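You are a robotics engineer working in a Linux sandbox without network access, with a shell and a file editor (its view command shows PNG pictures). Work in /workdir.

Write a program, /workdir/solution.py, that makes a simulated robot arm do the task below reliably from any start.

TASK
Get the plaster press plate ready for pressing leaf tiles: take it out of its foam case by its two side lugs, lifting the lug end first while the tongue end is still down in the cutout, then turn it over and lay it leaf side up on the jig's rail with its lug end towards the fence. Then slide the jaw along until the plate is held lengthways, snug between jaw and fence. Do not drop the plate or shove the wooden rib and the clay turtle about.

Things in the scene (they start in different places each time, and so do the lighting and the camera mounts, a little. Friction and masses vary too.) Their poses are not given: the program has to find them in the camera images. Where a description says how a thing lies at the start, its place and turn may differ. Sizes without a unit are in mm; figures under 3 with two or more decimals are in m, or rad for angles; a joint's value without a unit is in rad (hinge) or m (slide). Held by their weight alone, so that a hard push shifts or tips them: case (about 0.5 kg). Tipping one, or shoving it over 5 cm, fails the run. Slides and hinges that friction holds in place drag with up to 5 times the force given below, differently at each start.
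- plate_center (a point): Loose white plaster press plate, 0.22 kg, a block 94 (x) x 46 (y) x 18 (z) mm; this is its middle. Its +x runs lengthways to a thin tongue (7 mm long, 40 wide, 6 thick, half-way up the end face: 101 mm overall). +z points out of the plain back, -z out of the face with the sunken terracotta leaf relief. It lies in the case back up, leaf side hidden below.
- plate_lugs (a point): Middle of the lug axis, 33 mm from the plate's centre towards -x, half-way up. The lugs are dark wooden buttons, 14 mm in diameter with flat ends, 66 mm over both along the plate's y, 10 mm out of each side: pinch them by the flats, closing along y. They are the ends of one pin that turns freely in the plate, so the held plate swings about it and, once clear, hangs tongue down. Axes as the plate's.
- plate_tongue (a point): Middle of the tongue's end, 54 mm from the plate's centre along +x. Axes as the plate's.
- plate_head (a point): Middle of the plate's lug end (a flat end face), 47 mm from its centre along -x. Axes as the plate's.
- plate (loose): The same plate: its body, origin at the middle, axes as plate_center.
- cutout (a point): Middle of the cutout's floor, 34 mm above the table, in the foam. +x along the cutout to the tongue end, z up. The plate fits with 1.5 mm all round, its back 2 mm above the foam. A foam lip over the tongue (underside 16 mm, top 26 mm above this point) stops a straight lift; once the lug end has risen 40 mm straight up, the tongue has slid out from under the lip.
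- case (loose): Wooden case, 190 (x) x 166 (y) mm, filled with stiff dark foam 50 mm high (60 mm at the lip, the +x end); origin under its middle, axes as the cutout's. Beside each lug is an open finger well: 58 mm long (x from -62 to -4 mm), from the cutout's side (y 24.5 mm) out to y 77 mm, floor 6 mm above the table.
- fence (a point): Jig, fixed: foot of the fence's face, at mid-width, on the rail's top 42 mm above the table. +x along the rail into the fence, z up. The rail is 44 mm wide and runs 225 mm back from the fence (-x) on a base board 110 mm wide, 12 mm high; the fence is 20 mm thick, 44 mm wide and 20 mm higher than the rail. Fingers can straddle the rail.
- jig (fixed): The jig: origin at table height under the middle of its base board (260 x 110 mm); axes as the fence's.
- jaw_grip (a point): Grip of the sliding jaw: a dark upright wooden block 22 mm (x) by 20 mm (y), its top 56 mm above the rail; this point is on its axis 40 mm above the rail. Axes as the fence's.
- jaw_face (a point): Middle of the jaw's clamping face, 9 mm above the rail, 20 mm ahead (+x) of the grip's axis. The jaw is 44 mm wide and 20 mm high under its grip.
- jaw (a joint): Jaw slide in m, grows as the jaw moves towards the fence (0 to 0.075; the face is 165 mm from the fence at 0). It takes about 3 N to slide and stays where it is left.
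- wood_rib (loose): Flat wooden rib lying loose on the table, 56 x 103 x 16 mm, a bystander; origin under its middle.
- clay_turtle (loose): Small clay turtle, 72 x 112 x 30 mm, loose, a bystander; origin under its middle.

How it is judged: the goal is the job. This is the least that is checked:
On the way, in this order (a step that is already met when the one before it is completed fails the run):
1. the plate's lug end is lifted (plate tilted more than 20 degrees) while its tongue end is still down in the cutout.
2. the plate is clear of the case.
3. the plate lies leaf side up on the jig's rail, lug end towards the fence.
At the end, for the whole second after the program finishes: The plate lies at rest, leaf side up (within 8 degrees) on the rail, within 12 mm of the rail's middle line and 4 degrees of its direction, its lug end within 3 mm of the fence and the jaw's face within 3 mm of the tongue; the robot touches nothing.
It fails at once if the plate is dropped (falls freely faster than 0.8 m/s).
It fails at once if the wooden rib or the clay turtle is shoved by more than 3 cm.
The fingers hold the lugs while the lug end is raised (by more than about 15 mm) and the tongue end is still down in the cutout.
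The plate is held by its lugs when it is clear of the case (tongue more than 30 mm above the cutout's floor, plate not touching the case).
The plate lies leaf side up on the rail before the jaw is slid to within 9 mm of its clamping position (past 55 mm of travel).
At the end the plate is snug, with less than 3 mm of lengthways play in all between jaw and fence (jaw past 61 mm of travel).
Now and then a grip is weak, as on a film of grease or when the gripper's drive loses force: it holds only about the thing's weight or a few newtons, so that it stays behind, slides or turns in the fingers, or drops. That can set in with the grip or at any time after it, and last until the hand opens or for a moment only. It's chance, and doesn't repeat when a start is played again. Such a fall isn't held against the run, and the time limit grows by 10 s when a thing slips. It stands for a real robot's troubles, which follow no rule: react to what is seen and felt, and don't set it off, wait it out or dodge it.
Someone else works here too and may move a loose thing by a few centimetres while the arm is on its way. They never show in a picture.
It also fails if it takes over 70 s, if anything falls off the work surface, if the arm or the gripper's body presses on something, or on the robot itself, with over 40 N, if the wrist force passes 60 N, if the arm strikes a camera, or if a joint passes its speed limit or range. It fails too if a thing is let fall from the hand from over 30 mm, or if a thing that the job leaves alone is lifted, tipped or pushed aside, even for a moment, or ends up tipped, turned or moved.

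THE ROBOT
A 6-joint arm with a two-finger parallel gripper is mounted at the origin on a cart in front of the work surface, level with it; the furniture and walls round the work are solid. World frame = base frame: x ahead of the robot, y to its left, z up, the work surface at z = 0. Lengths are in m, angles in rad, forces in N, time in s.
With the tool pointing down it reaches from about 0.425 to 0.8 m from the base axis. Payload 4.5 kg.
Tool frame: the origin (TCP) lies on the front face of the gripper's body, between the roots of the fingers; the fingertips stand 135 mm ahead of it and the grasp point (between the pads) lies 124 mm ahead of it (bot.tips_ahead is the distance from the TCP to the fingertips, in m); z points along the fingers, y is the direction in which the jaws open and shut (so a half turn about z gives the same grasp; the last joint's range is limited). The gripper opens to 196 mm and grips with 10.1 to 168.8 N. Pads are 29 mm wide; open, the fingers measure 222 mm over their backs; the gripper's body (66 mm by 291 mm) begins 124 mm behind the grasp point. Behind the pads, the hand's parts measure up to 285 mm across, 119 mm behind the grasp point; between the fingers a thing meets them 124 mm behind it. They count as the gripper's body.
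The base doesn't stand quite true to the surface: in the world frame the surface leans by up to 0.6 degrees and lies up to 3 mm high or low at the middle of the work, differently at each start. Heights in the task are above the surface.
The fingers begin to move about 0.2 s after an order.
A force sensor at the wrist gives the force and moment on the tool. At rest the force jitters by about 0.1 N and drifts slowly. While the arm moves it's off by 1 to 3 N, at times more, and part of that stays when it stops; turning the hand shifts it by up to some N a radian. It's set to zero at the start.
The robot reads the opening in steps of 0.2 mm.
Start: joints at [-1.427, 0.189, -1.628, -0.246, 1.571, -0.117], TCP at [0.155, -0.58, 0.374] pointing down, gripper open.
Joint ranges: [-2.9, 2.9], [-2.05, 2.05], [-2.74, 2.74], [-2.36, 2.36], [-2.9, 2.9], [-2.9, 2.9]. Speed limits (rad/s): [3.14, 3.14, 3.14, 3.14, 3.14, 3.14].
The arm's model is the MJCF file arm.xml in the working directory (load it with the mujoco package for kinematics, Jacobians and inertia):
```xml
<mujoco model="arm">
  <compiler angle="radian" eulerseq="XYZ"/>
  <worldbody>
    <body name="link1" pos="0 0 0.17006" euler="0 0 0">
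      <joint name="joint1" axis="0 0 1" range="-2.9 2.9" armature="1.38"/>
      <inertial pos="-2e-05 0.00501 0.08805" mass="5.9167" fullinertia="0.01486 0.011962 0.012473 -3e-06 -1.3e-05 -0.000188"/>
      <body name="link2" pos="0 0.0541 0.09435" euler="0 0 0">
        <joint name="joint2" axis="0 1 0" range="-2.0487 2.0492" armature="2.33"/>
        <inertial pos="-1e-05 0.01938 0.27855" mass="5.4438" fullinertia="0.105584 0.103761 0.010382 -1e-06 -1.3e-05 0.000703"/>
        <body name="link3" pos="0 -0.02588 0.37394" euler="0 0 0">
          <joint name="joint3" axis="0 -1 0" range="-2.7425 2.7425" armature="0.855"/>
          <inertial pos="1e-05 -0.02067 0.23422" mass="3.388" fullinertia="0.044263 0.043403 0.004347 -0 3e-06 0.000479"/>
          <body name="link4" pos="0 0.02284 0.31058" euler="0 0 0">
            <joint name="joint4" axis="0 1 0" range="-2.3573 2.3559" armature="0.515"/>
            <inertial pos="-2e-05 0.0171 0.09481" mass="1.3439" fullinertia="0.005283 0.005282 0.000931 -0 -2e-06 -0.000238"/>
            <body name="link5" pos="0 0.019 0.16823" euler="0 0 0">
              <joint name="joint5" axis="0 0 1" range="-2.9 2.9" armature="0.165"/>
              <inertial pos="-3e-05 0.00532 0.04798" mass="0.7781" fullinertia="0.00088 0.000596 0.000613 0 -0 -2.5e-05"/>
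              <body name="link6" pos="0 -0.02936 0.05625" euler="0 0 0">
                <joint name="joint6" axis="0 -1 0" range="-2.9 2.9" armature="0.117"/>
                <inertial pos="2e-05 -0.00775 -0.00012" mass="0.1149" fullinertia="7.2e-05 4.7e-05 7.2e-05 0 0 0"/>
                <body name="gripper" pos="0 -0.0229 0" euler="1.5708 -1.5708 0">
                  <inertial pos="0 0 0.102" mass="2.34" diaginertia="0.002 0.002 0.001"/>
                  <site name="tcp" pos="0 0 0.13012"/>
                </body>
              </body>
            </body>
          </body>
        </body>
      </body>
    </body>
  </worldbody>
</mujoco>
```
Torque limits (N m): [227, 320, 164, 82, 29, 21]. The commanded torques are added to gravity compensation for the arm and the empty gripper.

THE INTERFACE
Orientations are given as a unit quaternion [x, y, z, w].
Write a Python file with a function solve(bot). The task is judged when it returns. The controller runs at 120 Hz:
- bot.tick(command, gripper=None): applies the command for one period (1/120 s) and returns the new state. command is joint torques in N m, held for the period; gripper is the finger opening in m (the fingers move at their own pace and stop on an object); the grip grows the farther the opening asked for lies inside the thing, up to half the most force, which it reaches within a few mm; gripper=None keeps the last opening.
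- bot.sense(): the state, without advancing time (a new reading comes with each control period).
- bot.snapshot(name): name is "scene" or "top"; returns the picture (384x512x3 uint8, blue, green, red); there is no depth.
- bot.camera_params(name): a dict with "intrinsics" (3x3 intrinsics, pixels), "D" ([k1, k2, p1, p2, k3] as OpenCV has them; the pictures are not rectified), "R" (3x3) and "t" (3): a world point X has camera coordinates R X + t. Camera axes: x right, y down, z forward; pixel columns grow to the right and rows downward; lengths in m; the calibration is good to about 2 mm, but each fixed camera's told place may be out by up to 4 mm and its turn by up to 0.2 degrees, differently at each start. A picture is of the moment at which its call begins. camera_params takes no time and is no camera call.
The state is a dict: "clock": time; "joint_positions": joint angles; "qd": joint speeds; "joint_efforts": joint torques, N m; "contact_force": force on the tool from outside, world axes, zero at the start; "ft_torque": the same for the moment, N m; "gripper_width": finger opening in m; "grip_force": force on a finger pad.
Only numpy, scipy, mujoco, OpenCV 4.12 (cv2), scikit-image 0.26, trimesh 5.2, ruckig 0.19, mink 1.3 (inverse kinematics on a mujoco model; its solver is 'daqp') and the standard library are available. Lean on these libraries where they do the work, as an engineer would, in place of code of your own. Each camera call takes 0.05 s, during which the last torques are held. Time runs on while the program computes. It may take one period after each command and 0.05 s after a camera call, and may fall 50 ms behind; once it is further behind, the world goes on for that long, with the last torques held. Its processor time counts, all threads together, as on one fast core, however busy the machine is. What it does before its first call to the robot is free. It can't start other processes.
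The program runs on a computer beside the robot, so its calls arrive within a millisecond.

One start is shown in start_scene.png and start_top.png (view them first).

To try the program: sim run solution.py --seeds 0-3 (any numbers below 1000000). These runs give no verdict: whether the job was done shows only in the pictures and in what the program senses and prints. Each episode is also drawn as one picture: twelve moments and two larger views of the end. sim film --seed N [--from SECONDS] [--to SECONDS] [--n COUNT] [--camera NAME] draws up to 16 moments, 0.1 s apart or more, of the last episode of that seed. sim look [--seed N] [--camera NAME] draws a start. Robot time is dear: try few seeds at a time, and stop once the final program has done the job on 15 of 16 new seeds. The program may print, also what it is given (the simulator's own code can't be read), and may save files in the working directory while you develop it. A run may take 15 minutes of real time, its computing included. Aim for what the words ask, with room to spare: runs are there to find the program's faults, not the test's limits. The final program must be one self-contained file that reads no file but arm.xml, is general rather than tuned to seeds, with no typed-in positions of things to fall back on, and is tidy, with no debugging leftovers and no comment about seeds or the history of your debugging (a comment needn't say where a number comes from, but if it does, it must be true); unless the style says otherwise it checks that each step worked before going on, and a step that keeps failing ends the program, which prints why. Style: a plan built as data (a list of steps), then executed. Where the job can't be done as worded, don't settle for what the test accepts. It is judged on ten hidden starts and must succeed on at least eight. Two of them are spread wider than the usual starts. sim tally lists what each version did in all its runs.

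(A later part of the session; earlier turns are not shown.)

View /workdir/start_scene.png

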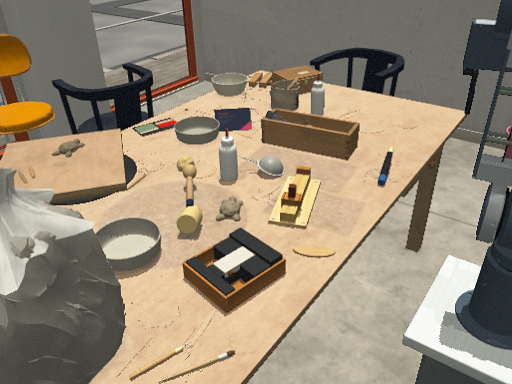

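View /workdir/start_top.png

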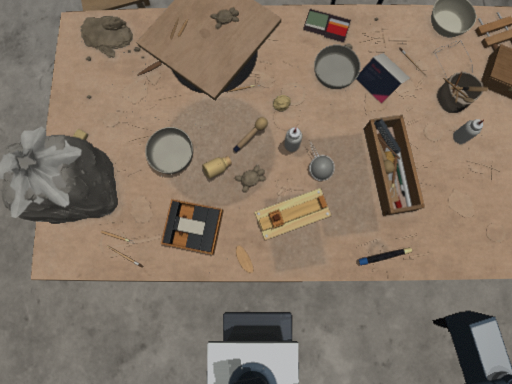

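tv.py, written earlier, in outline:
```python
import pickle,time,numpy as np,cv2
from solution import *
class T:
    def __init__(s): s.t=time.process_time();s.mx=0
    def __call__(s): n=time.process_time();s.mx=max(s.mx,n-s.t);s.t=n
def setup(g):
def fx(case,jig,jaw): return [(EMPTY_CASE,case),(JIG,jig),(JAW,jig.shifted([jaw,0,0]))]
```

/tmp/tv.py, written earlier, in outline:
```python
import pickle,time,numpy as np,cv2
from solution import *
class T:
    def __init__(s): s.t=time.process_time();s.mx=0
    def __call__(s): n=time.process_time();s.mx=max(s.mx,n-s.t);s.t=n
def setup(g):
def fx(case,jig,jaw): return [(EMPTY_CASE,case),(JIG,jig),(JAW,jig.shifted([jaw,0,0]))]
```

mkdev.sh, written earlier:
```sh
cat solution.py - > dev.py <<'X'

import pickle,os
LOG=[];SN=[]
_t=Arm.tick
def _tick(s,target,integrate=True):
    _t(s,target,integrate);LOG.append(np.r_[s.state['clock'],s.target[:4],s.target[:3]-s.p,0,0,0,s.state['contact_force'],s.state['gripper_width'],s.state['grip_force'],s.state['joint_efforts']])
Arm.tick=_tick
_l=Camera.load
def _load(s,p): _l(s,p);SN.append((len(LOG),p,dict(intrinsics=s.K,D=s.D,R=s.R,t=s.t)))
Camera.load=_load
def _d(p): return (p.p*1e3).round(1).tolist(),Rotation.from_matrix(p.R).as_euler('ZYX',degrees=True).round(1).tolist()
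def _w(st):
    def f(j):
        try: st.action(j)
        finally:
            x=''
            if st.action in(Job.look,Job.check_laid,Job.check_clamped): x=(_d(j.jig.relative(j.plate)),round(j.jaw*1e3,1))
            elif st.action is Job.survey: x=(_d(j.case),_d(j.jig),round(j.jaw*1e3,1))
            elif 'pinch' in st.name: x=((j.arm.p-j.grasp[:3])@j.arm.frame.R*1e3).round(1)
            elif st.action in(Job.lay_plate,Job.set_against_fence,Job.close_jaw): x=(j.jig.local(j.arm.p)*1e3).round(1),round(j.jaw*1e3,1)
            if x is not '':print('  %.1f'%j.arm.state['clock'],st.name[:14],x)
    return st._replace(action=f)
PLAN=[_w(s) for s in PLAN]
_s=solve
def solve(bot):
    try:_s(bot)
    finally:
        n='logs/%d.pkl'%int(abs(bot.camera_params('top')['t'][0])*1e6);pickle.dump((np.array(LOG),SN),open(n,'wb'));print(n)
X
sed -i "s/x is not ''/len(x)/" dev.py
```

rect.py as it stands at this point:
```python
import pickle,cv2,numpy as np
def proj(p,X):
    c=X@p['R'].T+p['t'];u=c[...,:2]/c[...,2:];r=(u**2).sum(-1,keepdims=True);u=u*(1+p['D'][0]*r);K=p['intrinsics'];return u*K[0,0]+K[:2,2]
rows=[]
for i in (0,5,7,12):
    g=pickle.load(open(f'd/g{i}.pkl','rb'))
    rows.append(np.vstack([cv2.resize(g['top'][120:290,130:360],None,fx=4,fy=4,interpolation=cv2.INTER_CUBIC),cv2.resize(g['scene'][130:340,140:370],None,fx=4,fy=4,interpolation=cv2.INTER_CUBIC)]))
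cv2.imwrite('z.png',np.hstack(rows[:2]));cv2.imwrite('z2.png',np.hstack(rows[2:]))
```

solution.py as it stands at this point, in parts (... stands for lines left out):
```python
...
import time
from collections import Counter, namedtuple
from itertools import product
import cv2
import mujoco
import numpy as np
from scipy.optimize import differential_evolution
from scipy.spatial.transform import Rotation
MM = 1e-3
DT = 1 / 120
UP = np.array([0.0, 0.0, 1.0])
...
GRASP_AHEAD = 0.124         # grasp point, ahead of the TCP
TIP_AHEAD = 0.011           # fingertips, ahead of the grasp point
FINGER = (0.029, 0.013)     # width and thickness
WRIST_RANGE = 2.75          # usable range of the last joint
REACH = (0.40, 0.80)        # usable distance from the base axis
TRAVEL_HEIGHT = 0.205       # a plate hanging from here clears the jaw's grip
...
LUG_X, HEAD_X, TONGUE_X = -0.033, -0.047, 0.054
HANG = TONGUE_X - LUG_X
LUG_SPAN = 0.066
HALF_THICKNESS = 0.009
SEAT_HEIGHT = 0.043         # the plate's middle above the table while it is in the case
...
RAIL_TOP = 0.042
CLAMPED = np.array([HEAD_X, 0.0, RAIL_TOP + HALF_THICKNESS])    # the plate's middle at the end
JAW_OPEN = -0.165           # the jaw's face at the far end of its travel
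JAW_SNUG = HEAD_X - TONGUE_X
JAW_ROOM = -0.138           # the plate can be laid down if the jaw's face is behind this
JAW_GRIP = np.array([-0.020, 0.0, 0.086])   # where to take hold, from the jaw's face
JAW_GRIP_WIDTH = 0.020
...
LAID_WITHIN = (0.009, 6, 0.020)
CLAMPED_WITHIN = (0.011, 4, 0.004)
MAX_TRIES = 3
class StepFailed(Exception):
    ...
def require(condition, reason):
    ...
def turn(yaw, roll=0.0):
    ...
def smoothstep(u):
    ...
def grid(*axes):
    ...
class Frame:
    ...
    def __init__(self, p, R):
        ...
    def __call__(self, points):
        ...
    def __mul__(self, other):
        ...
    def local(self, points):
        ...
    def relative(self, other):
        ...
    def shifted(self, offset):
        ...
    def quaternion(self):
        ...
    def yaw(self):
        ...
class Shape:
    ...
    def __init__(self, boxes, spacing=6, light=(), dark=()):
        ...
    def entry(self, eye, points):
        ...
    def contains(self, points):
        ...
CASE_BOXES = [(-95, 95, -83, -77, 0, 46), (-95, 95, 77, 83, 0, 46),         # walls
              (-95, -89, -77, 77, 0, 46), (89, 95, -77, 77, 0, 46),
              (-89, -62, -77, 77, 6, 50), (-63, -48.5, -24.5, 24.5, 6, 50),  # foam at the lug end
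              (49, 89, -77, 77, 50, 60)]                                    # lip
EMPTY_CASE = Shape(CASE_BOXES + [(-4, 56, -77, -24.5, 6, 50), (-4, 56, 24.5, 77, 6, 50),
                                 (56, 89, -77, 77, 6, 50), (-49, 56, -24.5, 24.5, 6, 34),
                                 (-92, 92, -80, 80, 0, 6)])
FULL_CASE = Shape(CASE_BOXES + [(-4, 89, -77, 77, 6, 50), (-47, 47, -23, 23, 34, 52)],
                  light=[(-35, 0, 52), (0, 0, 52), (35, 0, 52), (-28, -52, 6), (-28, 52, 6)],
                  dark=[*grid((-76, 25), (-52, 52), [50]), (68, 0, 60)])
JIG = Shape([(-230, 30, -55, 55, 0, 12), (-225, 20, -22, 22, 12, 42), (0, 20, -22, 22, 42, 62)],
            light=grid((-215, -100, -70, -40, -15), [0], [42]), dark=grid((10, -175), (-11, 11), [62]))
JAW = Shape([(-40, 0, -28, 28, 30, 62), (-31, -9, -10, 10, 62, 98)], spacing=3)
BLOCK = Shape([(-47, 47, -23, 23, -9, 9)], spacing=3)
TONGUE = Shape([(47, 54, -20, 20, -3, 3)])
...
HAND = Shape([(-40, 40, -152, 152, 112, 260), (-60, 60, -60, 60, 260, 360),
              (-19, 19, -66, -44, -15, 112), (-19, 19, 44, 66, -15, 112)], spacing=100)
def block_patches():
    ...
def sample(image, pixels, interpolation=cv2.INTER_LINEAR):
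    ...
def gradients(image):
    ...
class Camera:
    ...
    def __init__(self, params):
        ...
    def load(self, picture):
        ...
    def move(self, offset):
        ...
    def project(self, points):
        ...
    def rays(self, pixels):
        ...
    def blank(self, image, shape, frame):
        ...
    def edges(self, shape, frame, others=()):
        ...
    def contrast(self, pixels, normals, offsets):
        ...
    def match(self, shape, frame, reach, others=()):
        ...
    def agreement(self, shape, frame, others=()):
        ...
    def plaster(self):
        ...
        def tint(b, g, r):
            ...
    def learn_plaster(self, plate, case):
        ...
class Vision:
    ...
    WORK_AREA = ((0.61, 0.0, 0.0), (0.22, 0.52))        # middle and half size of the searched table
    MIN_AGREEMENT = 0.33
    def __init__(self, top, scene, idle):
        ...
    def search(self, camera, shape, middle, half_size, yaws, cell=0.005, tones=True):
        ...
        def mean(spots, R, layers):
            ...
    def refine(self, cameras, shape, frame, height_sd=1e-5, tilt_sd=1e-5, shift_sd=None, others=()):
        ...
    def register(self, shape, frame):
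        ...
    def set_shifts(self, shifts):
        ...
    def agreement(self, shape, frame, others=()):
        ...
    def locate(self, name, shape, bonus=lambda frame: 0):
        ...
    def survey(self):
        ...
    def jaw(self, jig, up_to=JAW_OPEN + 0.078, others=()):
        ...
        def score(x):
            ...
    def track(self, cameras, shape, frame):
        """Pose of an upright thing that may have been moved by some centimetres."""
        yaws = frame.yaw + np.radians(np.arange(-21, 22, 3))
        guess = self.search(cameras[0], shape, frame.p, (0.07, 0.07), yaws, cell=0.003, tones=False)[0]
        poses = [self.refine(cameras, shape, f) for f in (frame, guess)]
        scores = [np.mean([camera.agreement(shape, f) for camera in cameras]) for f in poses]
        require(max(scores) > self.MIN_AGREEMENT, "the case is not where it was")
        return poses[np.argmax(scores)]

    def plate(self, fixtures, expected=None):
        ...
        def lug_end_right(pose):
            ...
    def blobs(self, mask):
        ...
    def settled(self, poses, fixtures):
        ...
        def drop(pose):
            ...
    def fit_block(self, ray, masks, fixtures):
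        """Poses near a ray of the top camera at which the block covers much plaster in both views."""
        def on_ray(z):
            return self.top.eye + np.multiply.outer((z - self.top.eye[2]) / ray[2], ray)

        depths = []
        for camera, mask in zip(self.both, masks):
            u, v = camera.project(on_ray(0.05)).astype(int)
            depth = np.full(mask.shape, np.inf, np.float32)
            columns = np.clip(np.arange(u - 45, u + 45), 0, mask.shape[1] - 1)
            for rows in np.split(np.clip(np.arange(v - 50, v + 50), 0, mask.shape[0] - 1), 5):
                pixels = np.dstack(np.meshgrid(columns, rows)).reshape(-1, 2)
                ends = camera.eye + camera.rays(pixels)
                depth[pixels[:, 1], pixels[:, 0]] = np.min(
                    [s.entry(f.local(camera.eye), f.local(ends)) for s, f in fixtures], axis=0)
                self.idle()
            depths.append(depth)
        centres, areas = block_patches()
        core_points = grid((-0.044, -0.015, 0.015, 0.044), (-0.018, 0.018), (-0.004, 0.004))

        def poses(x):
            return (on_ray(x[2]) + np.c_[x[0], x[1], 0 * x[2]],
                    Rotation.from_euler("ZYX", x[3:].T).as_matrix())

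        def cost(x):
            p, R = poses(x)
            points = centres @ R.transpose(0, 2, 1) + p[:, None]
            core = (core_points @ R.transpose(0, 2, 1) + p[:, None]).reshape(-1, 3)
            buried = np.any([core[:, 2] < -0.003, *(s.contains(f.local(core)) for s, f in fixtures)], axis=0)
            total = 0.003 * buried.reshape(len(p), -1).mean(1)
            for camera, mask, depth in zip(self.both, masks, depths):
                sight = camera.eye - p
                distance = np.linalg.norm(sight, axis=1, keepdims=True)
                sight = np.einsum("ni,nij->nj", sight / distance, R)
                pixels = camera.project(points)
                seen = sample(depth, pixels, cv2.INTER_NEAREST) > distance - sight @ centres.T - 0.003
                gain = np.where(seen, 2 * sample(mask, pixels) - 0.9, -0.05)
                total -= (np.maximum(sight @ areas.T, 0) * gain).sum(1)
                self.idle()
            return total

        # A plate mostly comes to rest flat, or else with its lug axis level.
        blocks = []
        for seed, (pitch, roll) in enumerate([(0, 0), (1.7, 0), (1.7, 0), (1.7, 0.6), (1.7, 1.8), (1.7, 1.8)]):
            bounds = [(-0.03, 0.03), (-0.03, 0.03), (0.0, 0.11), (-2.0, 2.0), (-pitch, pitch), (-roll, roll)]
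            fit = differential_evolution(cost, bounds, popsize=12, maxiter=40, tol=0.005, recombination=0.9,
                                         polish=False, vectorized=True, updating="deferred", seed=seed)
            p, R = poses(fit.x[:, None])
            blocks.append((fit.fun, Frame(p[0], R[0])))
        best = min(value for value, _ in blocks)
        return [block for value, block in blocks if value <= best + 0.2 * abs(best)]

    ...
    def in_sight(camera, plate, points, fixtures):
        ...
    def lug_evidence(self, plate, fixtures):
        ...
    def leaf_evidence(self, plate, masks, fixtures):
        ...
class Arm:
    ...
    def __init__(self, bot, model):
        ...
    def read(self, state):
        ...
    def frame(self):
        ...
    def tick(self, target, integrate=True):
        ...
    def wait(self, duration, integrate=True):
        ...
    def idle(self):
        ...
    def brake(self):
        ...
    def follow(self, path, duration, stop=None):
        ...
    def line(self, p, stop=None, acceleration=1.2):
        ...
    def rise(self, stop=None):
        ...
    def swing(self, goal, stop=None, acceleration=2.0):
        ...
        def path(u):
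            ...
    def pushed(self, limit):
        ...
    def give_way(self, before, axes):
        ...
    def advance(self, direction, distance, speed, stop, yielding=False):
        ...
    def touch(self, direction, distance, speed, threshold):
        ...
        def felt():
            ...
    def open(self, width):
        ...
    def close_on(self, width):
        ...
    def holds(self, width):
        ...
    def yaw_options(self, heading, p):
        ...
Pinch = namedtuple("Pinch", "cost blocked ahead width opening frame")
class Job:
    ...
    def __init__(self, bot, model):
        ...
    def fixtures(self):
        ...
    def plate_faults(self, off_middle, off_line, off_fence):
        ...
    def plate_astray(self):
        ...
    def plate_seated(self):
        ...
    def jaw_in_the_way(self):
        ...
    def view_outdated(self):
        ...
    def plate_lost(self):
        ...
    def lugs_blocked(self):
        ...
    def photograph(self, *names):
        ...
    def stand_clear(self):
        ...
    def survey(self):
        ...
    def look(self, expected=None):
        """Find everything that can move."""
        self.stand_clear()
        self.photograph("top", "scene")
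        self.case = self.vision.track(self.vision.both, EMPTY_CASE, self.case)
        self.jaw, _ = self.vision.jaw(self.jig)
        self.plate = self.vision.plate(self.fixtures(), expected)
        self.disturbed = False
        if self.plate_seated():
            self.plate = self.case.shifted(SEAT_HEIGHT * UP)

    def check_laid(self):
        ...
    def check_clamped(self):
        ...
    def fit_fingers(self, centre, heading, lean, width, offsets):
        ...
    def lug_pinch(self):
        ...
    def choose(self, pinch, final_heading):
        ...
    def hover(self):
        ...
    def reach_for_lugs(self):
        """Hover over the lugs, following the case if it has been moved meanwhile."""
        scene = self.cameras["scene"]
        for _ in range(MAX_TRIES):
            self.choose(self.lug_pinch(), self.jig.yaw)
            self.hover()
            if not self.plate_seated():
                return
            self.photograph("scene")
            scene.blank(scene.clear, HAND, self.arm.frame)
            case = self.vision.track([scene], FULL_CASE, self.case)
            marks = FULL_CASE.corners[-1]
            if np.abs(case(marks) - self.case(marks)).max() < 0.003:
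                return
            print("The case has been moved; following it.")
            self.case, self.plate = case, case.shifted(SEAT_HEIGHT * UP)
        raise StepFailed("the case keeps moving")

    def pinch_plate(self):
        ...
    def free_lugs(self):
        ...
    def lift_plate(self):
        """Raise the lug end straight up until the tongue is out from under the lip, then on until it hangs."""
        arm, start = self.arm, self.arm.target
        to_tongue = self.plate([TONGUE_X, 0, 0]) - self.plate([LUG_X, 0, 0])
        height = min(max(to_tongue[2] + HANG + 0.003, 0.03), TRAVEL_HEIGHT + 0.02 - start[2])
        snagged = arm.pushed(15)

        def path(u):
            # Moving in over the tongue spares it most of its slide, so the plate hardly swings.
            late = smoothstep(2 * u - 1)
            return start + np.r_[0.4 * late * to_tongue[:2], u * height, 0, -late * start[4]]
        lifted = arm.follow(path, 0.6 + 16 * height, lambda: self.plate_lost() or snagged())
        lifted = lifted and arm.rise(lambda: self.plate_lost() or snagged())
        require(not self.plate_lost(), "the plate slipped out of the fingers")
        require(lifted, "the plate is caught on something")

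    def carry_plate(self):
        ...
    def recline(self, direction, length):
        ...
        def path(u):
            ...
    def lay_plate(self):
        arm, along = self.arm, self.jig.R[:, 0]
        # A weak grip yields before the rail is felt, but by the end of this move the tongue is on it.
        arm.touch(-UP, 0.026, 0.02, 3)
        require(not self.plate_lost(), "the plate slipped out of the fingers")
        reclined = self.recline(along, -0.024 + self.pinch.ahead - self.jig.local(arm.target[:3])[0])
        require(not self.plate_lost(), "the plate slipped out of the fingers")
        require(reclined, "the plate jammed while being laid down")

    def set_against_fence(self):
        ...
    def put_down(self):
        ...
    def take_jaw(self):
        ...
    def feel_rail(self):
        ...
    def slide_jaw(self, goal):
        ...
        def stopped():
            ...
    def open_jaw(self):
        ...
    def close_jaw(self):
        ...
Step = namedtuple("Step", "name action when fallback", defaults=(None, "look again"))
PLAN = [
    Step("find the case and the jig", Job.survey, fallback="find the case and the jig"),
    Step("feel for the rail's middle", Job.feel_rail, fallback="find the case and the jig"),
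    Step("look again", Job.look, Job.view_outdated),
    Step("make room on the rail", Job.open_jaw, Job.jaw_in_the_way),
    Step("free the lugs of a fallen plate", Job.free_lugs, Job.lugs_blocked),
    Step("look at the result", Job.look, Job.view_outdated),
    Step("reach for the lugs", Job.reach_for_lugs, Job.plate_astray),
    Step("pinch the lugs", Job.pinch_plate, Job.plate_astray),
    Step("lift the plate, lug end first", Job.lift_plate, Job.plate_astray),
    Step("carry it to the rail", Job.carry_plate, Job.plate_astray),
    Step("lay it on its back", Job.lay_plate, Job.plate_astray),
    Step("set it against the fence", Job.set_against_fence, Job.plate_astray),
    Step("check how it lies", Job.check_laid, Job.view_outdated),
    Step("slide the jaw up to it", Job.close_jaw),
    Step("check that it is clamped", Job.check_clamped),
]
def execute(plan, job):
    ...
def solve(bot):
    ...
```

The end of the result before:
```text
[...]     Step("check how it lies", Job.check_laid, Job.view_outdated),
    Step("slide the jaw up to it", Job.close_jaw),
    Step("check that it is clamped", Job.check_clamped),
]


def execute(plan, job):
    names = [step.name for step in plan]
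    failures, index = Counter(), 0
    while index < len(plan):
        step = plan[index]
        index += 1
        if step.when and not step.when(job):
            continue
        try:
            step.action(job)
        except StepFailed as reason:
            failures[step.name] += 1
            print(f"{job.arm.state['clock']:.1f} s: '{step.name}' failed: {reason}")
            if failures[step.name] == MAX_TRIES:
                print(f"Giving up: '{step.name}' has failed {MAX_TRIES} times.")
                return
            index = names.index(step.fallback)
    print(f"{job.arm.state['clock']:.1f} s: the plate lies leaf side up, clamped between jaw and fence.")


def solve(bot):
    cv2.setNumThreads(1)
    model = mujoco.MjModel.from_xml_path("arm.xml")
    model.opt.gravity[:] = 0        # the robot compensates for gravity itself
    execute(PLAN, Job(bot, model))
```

```bash
cd /workdir; python - <<'E'
s=open('solution.py').read()
def rep(a,b):
    global s
    assert a in s,a
    s=s.replace(a,b)
rep("arm.touch(-UP, 0.026, 0.02, 3)","arm.touch(-UP, 0.031, 0.02, 3)")
rep('''        require(max(scores) > self.MIN_AGREEMENT, "the case is not where it was")
        return poses[np.argmax(scores)]''','''        return poses[np.argmax(scores)] if max(scores) > self.MIN_AGREEMENT else None''')
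rep('''may have been moved by some centimetres."""''','''may have been moved by some centimetres; None if not made out."""''')
rep('''        self.case = self.vision.track(self.vision.both, EMPTY_CASE, self.case)
''','''        case = self.vision.track(self.vision.both, EMPTY_CASE, self.case)
        require(case is not None, "the case is not near where it was")
        self.case = case
''')
rep('''            if np.abs(case(marks)''','''            # If the case is too hidden to tell, the guarded descent will show whether it is still there.
            if case is None or np.abs(case(marks)''')
rep("for seed, (pitch","for attempt, (pitch");rep("seed=seed","seed=attempt")
rep('''        """Raise the lug end straight up until the tongue is out from under the lip, then on until it hangs."""''','''        """Raise the lug end straight up until the tongue is free of the lip, then on until the plate hangs."""''')
open('solution.py','w').write(s)
E
sh mkdev.sh; cat dev.py - > mv.py <<'X'
JAW_ROOM=-0.153
_r=[s for s in PLAN if s.name.startswith('reach')][0]
def _moved(j):
    j.case=j.case*Frame([.03,-.03,0],turn(.17));j.plate=j.case.shifted(SEAT_HEIGHT*UP);_r.action(j)
PLAN=[s._replace(action=_moved) if s is _r else s for s in PLAN]
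X
sim run mv.py --seeds 18
cat > rank.py <<'E'
from tv import *
for i in range(20):
    g=pickle.load(open(f'd/g{i}.pkl','rb'));v,case,jig,_,_=setup(g);v.set_shifts(np.zeros((2,2)));o=[]
    for sh,t in((FULL_CASE,case),(JIG,jig)):
        gs=[]
        for f in v.search(v.top,sh,*v.WORK_AREA,np.radians(np.arange(0,360,4))):
            if all(np.linalg.norm(f.p-x.p)>.04 or f.R[:,0]@x.R[:,0]<.9 for x in gs): gs.append(f)
        o.append([k for k,f in enumerate(gs) if np.linalg.norm(f.p-t.p)<.02 and f.R[:,0]@t.R[:,0]>.9][0])
    print(o,end=' ')
E
python rank.py; awk 'length>115' solution.py | wc -l; python -m pyflakes solution.py 2>&1 | head
```

```text
seed 18: ran (51.37 s, 0.05 s of it while the program computed)
  peaks (forces smoothed over 0.04 s; joint_speed as a share of its limit): {'wrist_N': 20.5, 'joint_speed': 0.57}
  printed:
      2.2 find the case  (([562.4, 235.8, -2.2], [-106.9, 0.0, 0.0]), ([523.3, -267.1, -3.5], [-80.5, 0.0, 0.0]), np.float64(-146.5))
      15.8 look at the re (([-489.5, 121.6, 44.3], [-26.4, -0.0, 0.0]), np.float64(-157.0))
    The case has been moved; following it.
      22.1 pinch the lugs [ 0.   0.  -0.1]
      30.6 lay it on its  (array([-23.9,   0.1,  49. ]), np.float64(-157.0))
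      32.5 set it against (array([-14.3,  -0.3,  46.3]), np.float64(-157.0))
      38.5 check how it l (([-47.1, -0.5, 51.0], [-179.9, 0.0, -180.0]), np.float64(-157.0))
      45.1 slide the jaw  (array([-115. ,   -2. ,   86.9]), np.float64(-100.6))
      50.1 check that it  (([-46.9, -0.5, 51.0], [-179.7, 0.0, -180.0]), np.float64(-101.5))
    50.1 s: the plate lies leaf side up, clamped between jaw and fence.
    logs/17722.pkl
seed 18 drawn, picture: /workdir/pics/film_39_18.png
1 run
[0, 0] [1, 0] [0, 0] [0, 0] [0, 0] [0, 0] [0, 0] [0, 0] [0, 0] [0, 0] [0, 0] [0, 0] [0, 0] [0, 0] [0, 0] [0, 0] [0, 0] [0, 0] [0, 0] [0, 0] 0
```

```bash
cd /workdir; sim run solution.py --seeds 100-107
```

```text
seed 100: ran (39.51 s, 0.05 s of it while the program computed)
  peaks (forces smoothed over 0.04 s; joint_speed as a share of its limit): {'wrist_N': 23.55, 'joint_speed': 0.57}
  printed:
    38.2 s: the plate lies leaf side up, clamped between jaw and fence.
seed 101: ran (39.32 s, 0.05 s of it while the program computed)
  peaks (forces smoothed over 0.04 s; joint_speed as a share of its limit): {'wrist_N': 19.07, 'joint_speed': 0.53}
  printed:
    38.0 s: the plate lies leaf side up, clamped between jaw and fence.
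seed 102: ran (41.09 s, 0.07 s of it while the program computed)
  peaks (forces smoothed over 0.04 s; joint_speed as a share of its limit): {'wrist_N': 19.63, 'joint_speed': 0.57}
  printed:
    39.8 s: the plate lies leaf side up, clamped between jaw and fence.
seed 103: ran (38.7 s, 0.06 s of it while the program computed)
  peaks (forces smoothed over 0.04 s; joint_speed as a share of its limit): {'wrist_N': 25.48, 'joint_speed': 0.49}
  printed:
    37.4 s: the plate lies leaf side up, clamped between jaw and fence.
seed 104: ran (39.18 s, 0.05 s of it while the program computed)
  peaks (forces smoothed over 0.04 s; joint_speed as a share of its limit): {'wrist_N': 16.62, 'joint_speed': 0.57}
  printed:
    37.9 s: the plate lies leaf side up, clamped between jaw and fence.
seed 105: ran (39.14 s, 0.08 s of it while the program computed)
  peaks (forces smoothed over 0.04 s; joint_speed as a share of its limit): {'wrist_N': 23.32, 'joint_speed': 0.5}
  printed:
    37.8 s: the plate lies leaf side up, clamped between jaw and fence.
seed 106: ran (41.21 s, 0.09 s of it while the program computed)
  peaks (forces smoothed over 0.04 s; joint_speed as a share of its limit): {'wrist_N': 15.69, 'joint_speed': 0.56}
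  printed:
    39.9 s: the plate lies leaf side up, clamped between jaw and fence.
seed 107: ran (41.67 s, 0.07 s of it while the program computed)
  peaks (forces smoothed over 0.04 s; joint_speed as a share of its limit): {'wrist_N': 24.1, 'joint_speed': 0.57}
  printed:
    40.4 s: the plate lies leaf side up, clamped between jaw and fence.
seed 100 drawn, picture: /workdir/pics/film_47_100.png
seed 101 drawn, picture: /workdir/pics/film_47_101.png
seed 102 drawn, picture: /workdir/pics/film_47_102.png
seed 103 drawn, picture: /workdir/pics/film_47_103.png
seed 104 drawn, picture: /workdir/pics/film_47_104.png
seed 105 drawn, picture: /workdir/pics/film_47_105.png
seed 106 drawn, picture: /workdir/pics/film_47_106.png
seed 107 drawn, picture: /workdir/pics/film_47_107.png
8 run
```

```bash
cd /workdir; sim run solution.py --seeds 108-115 | grep -v drawn; python -c "
import cv2,glob,numpy as np
c=[]
for s in range(100,116):
    i=cv2.imread(glob.glob('pics/film_*_%d.png'%s)[0])[675:]
    c.append(cv2.putText(cv2.resize(i[175:335,150:450],None,fx=1.6,fy=1.6,interpolation=cv2.INTER_CUBIC),str(s),(4,20),0,.7,(0,255,0),2))
cv2.imwrite('z.png',np.vstack([np.hstack(c[k:k+4]) for k in range(0,16,4)]))"; sim film --seed 103 --from 11.6 --to 22 --n 16
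```

View /workdir/z.png

```text
seed 108: ran (39.25 s, 0.06 s of it while the program computed)
  peaks (forces smoothed over 0.04 s; joint_speed as a share of its limit): {'wrist_N': 24.65, 'joint_speed': 0.55}
  printed:
    38.0 s: the plate lies leaf side up, clamped between jaw and fence.
seed 109: ran (38.73 s, 0.06 s of it while the program computed)
  peaks (forces smoothed over 0.04 s; joint_speed as a share of its limit): {'wrist_N': 25.86, 'joint_speed': 0.54}
  printed:
    37.4 s: the plate lies leaf side up, clamped between jaw and fence.
seed 110: ran (39.96 s, 0.06 s of it while the program computed)
  peaks (forces smoothed over 0.04 s; joint_speed as a share of its limit): {'wrist_N': 23.1, 'joint_speed': 0.57}
  printed:
    38.7 s: the plate lies leaf side up, clamped between jaw and fence.
seed 111: ran (39.63 s, 0.06 s of it while the program computed)
  peaks (forces smoothed over 0.04 s; joint_speed as a share of its limit): {'wrist_N': 24.54, 'joint_speed': 0.5}
  printed:
    38.3 s: the plate lies leaf side up, clamped between jaw and fence.
seed 112: ran (39.24 s, 0.05 s of it while the program computed)
  peaks (forces smoothed over 0.04 s; joint_speed as a share of its limit): {'wrist_N': 16.56, 'joint_speed': 0.55}
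  printed:
    37.9 s: the plate lies leaf side up, clamped between jaw and fence.
seed 113: ran (39.2 s, 0.05 s of it while the program computed)
  peaks (forces smoothed over 0.04 s; joint_speed as a share of its limit): {'wrist_N': 23.51, 'joint_speed': 0.54}
  printed:
    37.9 s: the plate lies leaf side up, clamped between jaw and fence.
seed 114: ran (39.52 s, 0.06 s of it while the program computed)
  peaks (forces smoothed over 0.04 s; joint_speed as a share of its limit): {'wrist_N': 18.86, 'joint_speed': 0.57}
  printed:
    38.2 s: the plate lies leaf side up, clamped between jaw and fence.
seed 115: ran (40.73 s, 0.05 s of it while the program computed)
  peaks (forces smoothed over 0.04 s; joint_speed as a share of its limit): {'wrist_N': 22.87, 'joint_speed': 0.58}
  printed:
    39.4 s: the plate lies leaf side up, clamped between jaw and fence.
8 run
picture: /workdir/pics/part_3_103.png
```

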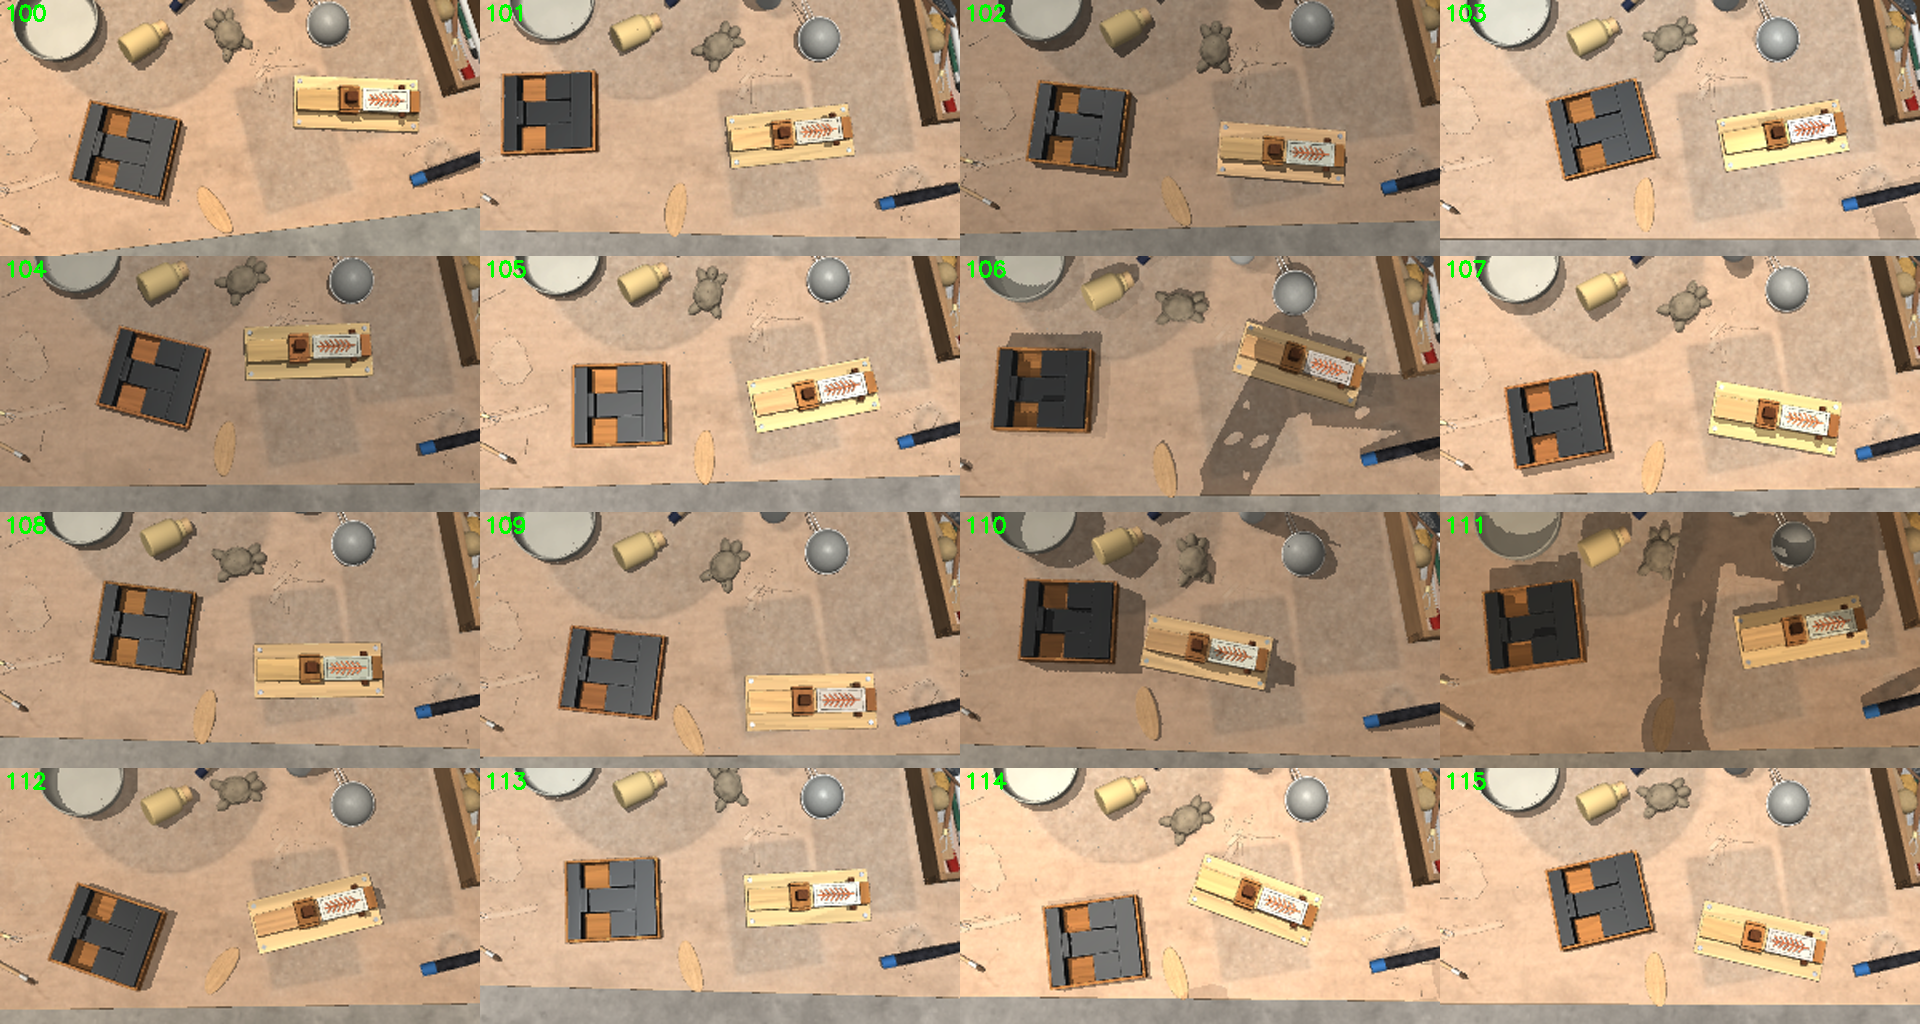

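View /workdir/pics/part_3_103.png

```bash
cd /workdir; sim tally; mkdir -p scratch; mv $(ls *.py *.sh *.pkl z*.png | grep -v '^solution.py$') d logs scratch/; rm -rf __pycache__; ls; grep -n -i 'seed\|debug\|pickle\|open(' solution.py; wc -l solution.py
```

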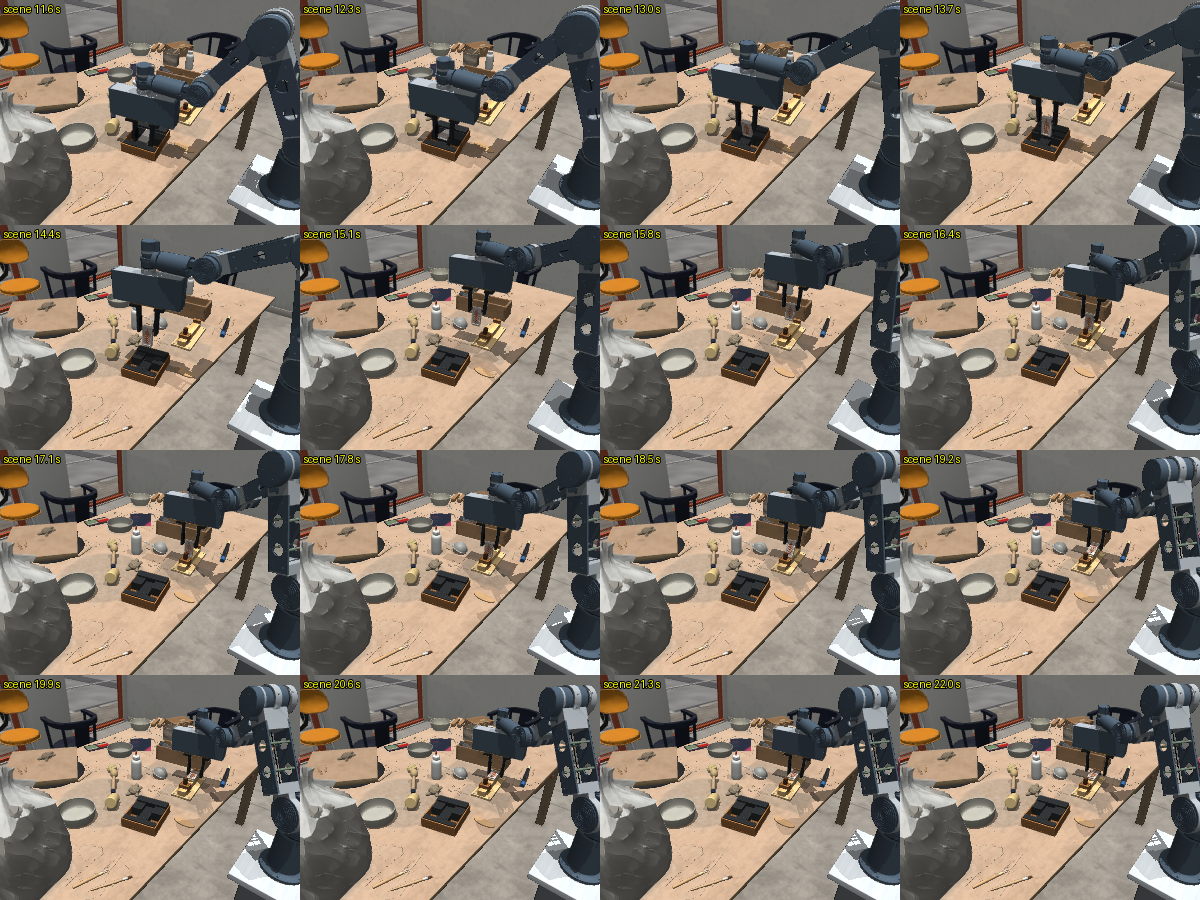

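```text
versions 1-2: 20 runs
version 3, t1.py: 1 runs, on seeds 0; peak wrist force 62 N, highest fall 0 mm, largest shift of a thing to be left alone 0 mm
version 4, t1.py: 1 runs, on seeds 0; peak wrist force 34 N, highest fall 0 mm, largest shift of a thing to be left alone 0 mm
version 5, dev.py: 4 runs, on seeds 1-4; peak wrist force 39 N, highest fall 0 mm, largest shift of a thing to be left alone 0 mm
version 6, dev.py: 6 runs, on seeds 5-10; peak wrist force 23 N, highest fall 0 mm, largest shift of a thing to be left alone 0 mm
version 7, slip.py: 1 runs, on seeds 11; peak wrist force 23 N, highest fall 10 mm, largest shift of a thing to be left alone 0 mm
version 8, slip.py: 1 runs, on seeds 12; peak wrist force 36 N, highest fall 91 mm, largest shift of a thing to be left alone 0 mm
version 9, slip.py: 1 runs, on seeds 12; peak wrist force 27 N, highest fall 80 mm, largest shift of a thing to be left alone 0 mm
version 10, slip.py: 1 runs, on seeds 13; peak wrist force 24 N, highest fall 44 mm, largest shift of a thing to be left alone 0 mm
version 11, slip.py: 1 runs, on seeds 14; peak wrist force 22 N, highest fall 15 mm, largest shift of a thing to be left alone 0 mm
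version 12, slip.py: 1 runs, on seeds 13; peak wrist force 24 N, highest fall 50 mm, largest shift of a thing to be left alone 0 mm
version 13, mv.py: 1 runs, on seeds 18; peak wrist force 20 N, highest fall 0 mm, largest shift of a thing to be left alone 0 mm
version 14, solution.py as it stands: 16 runs, on seeds 100-115; peak wrist force 26 N, highest fall 0 mm, largest shift of a thing to be left alone 0 mm
arm.xml
pics
scratch
solution.py
start_scene.png
start_top.png
553:                                         polish=False, vectorized=True, updating="deferred", seed=attempt)
727:    def open(self, width):
939:            arm.open(pinch.opening)
962:        arm.open(pinch.width + 0.012)
1020:        arm.open(LUG_SPAN + 0.03)
1030:        arm.open(LUG_SPAN + 0.02)
1047:            arm.open(JAW_GRIP_WIDTH + 0.03)
1054:        self.arm.open(JAW_GRIP_WIDTH + 0.03)
1077:        arm.open(JAW_GRIP_WIDTH + 0.03)
1137 solution.py
```

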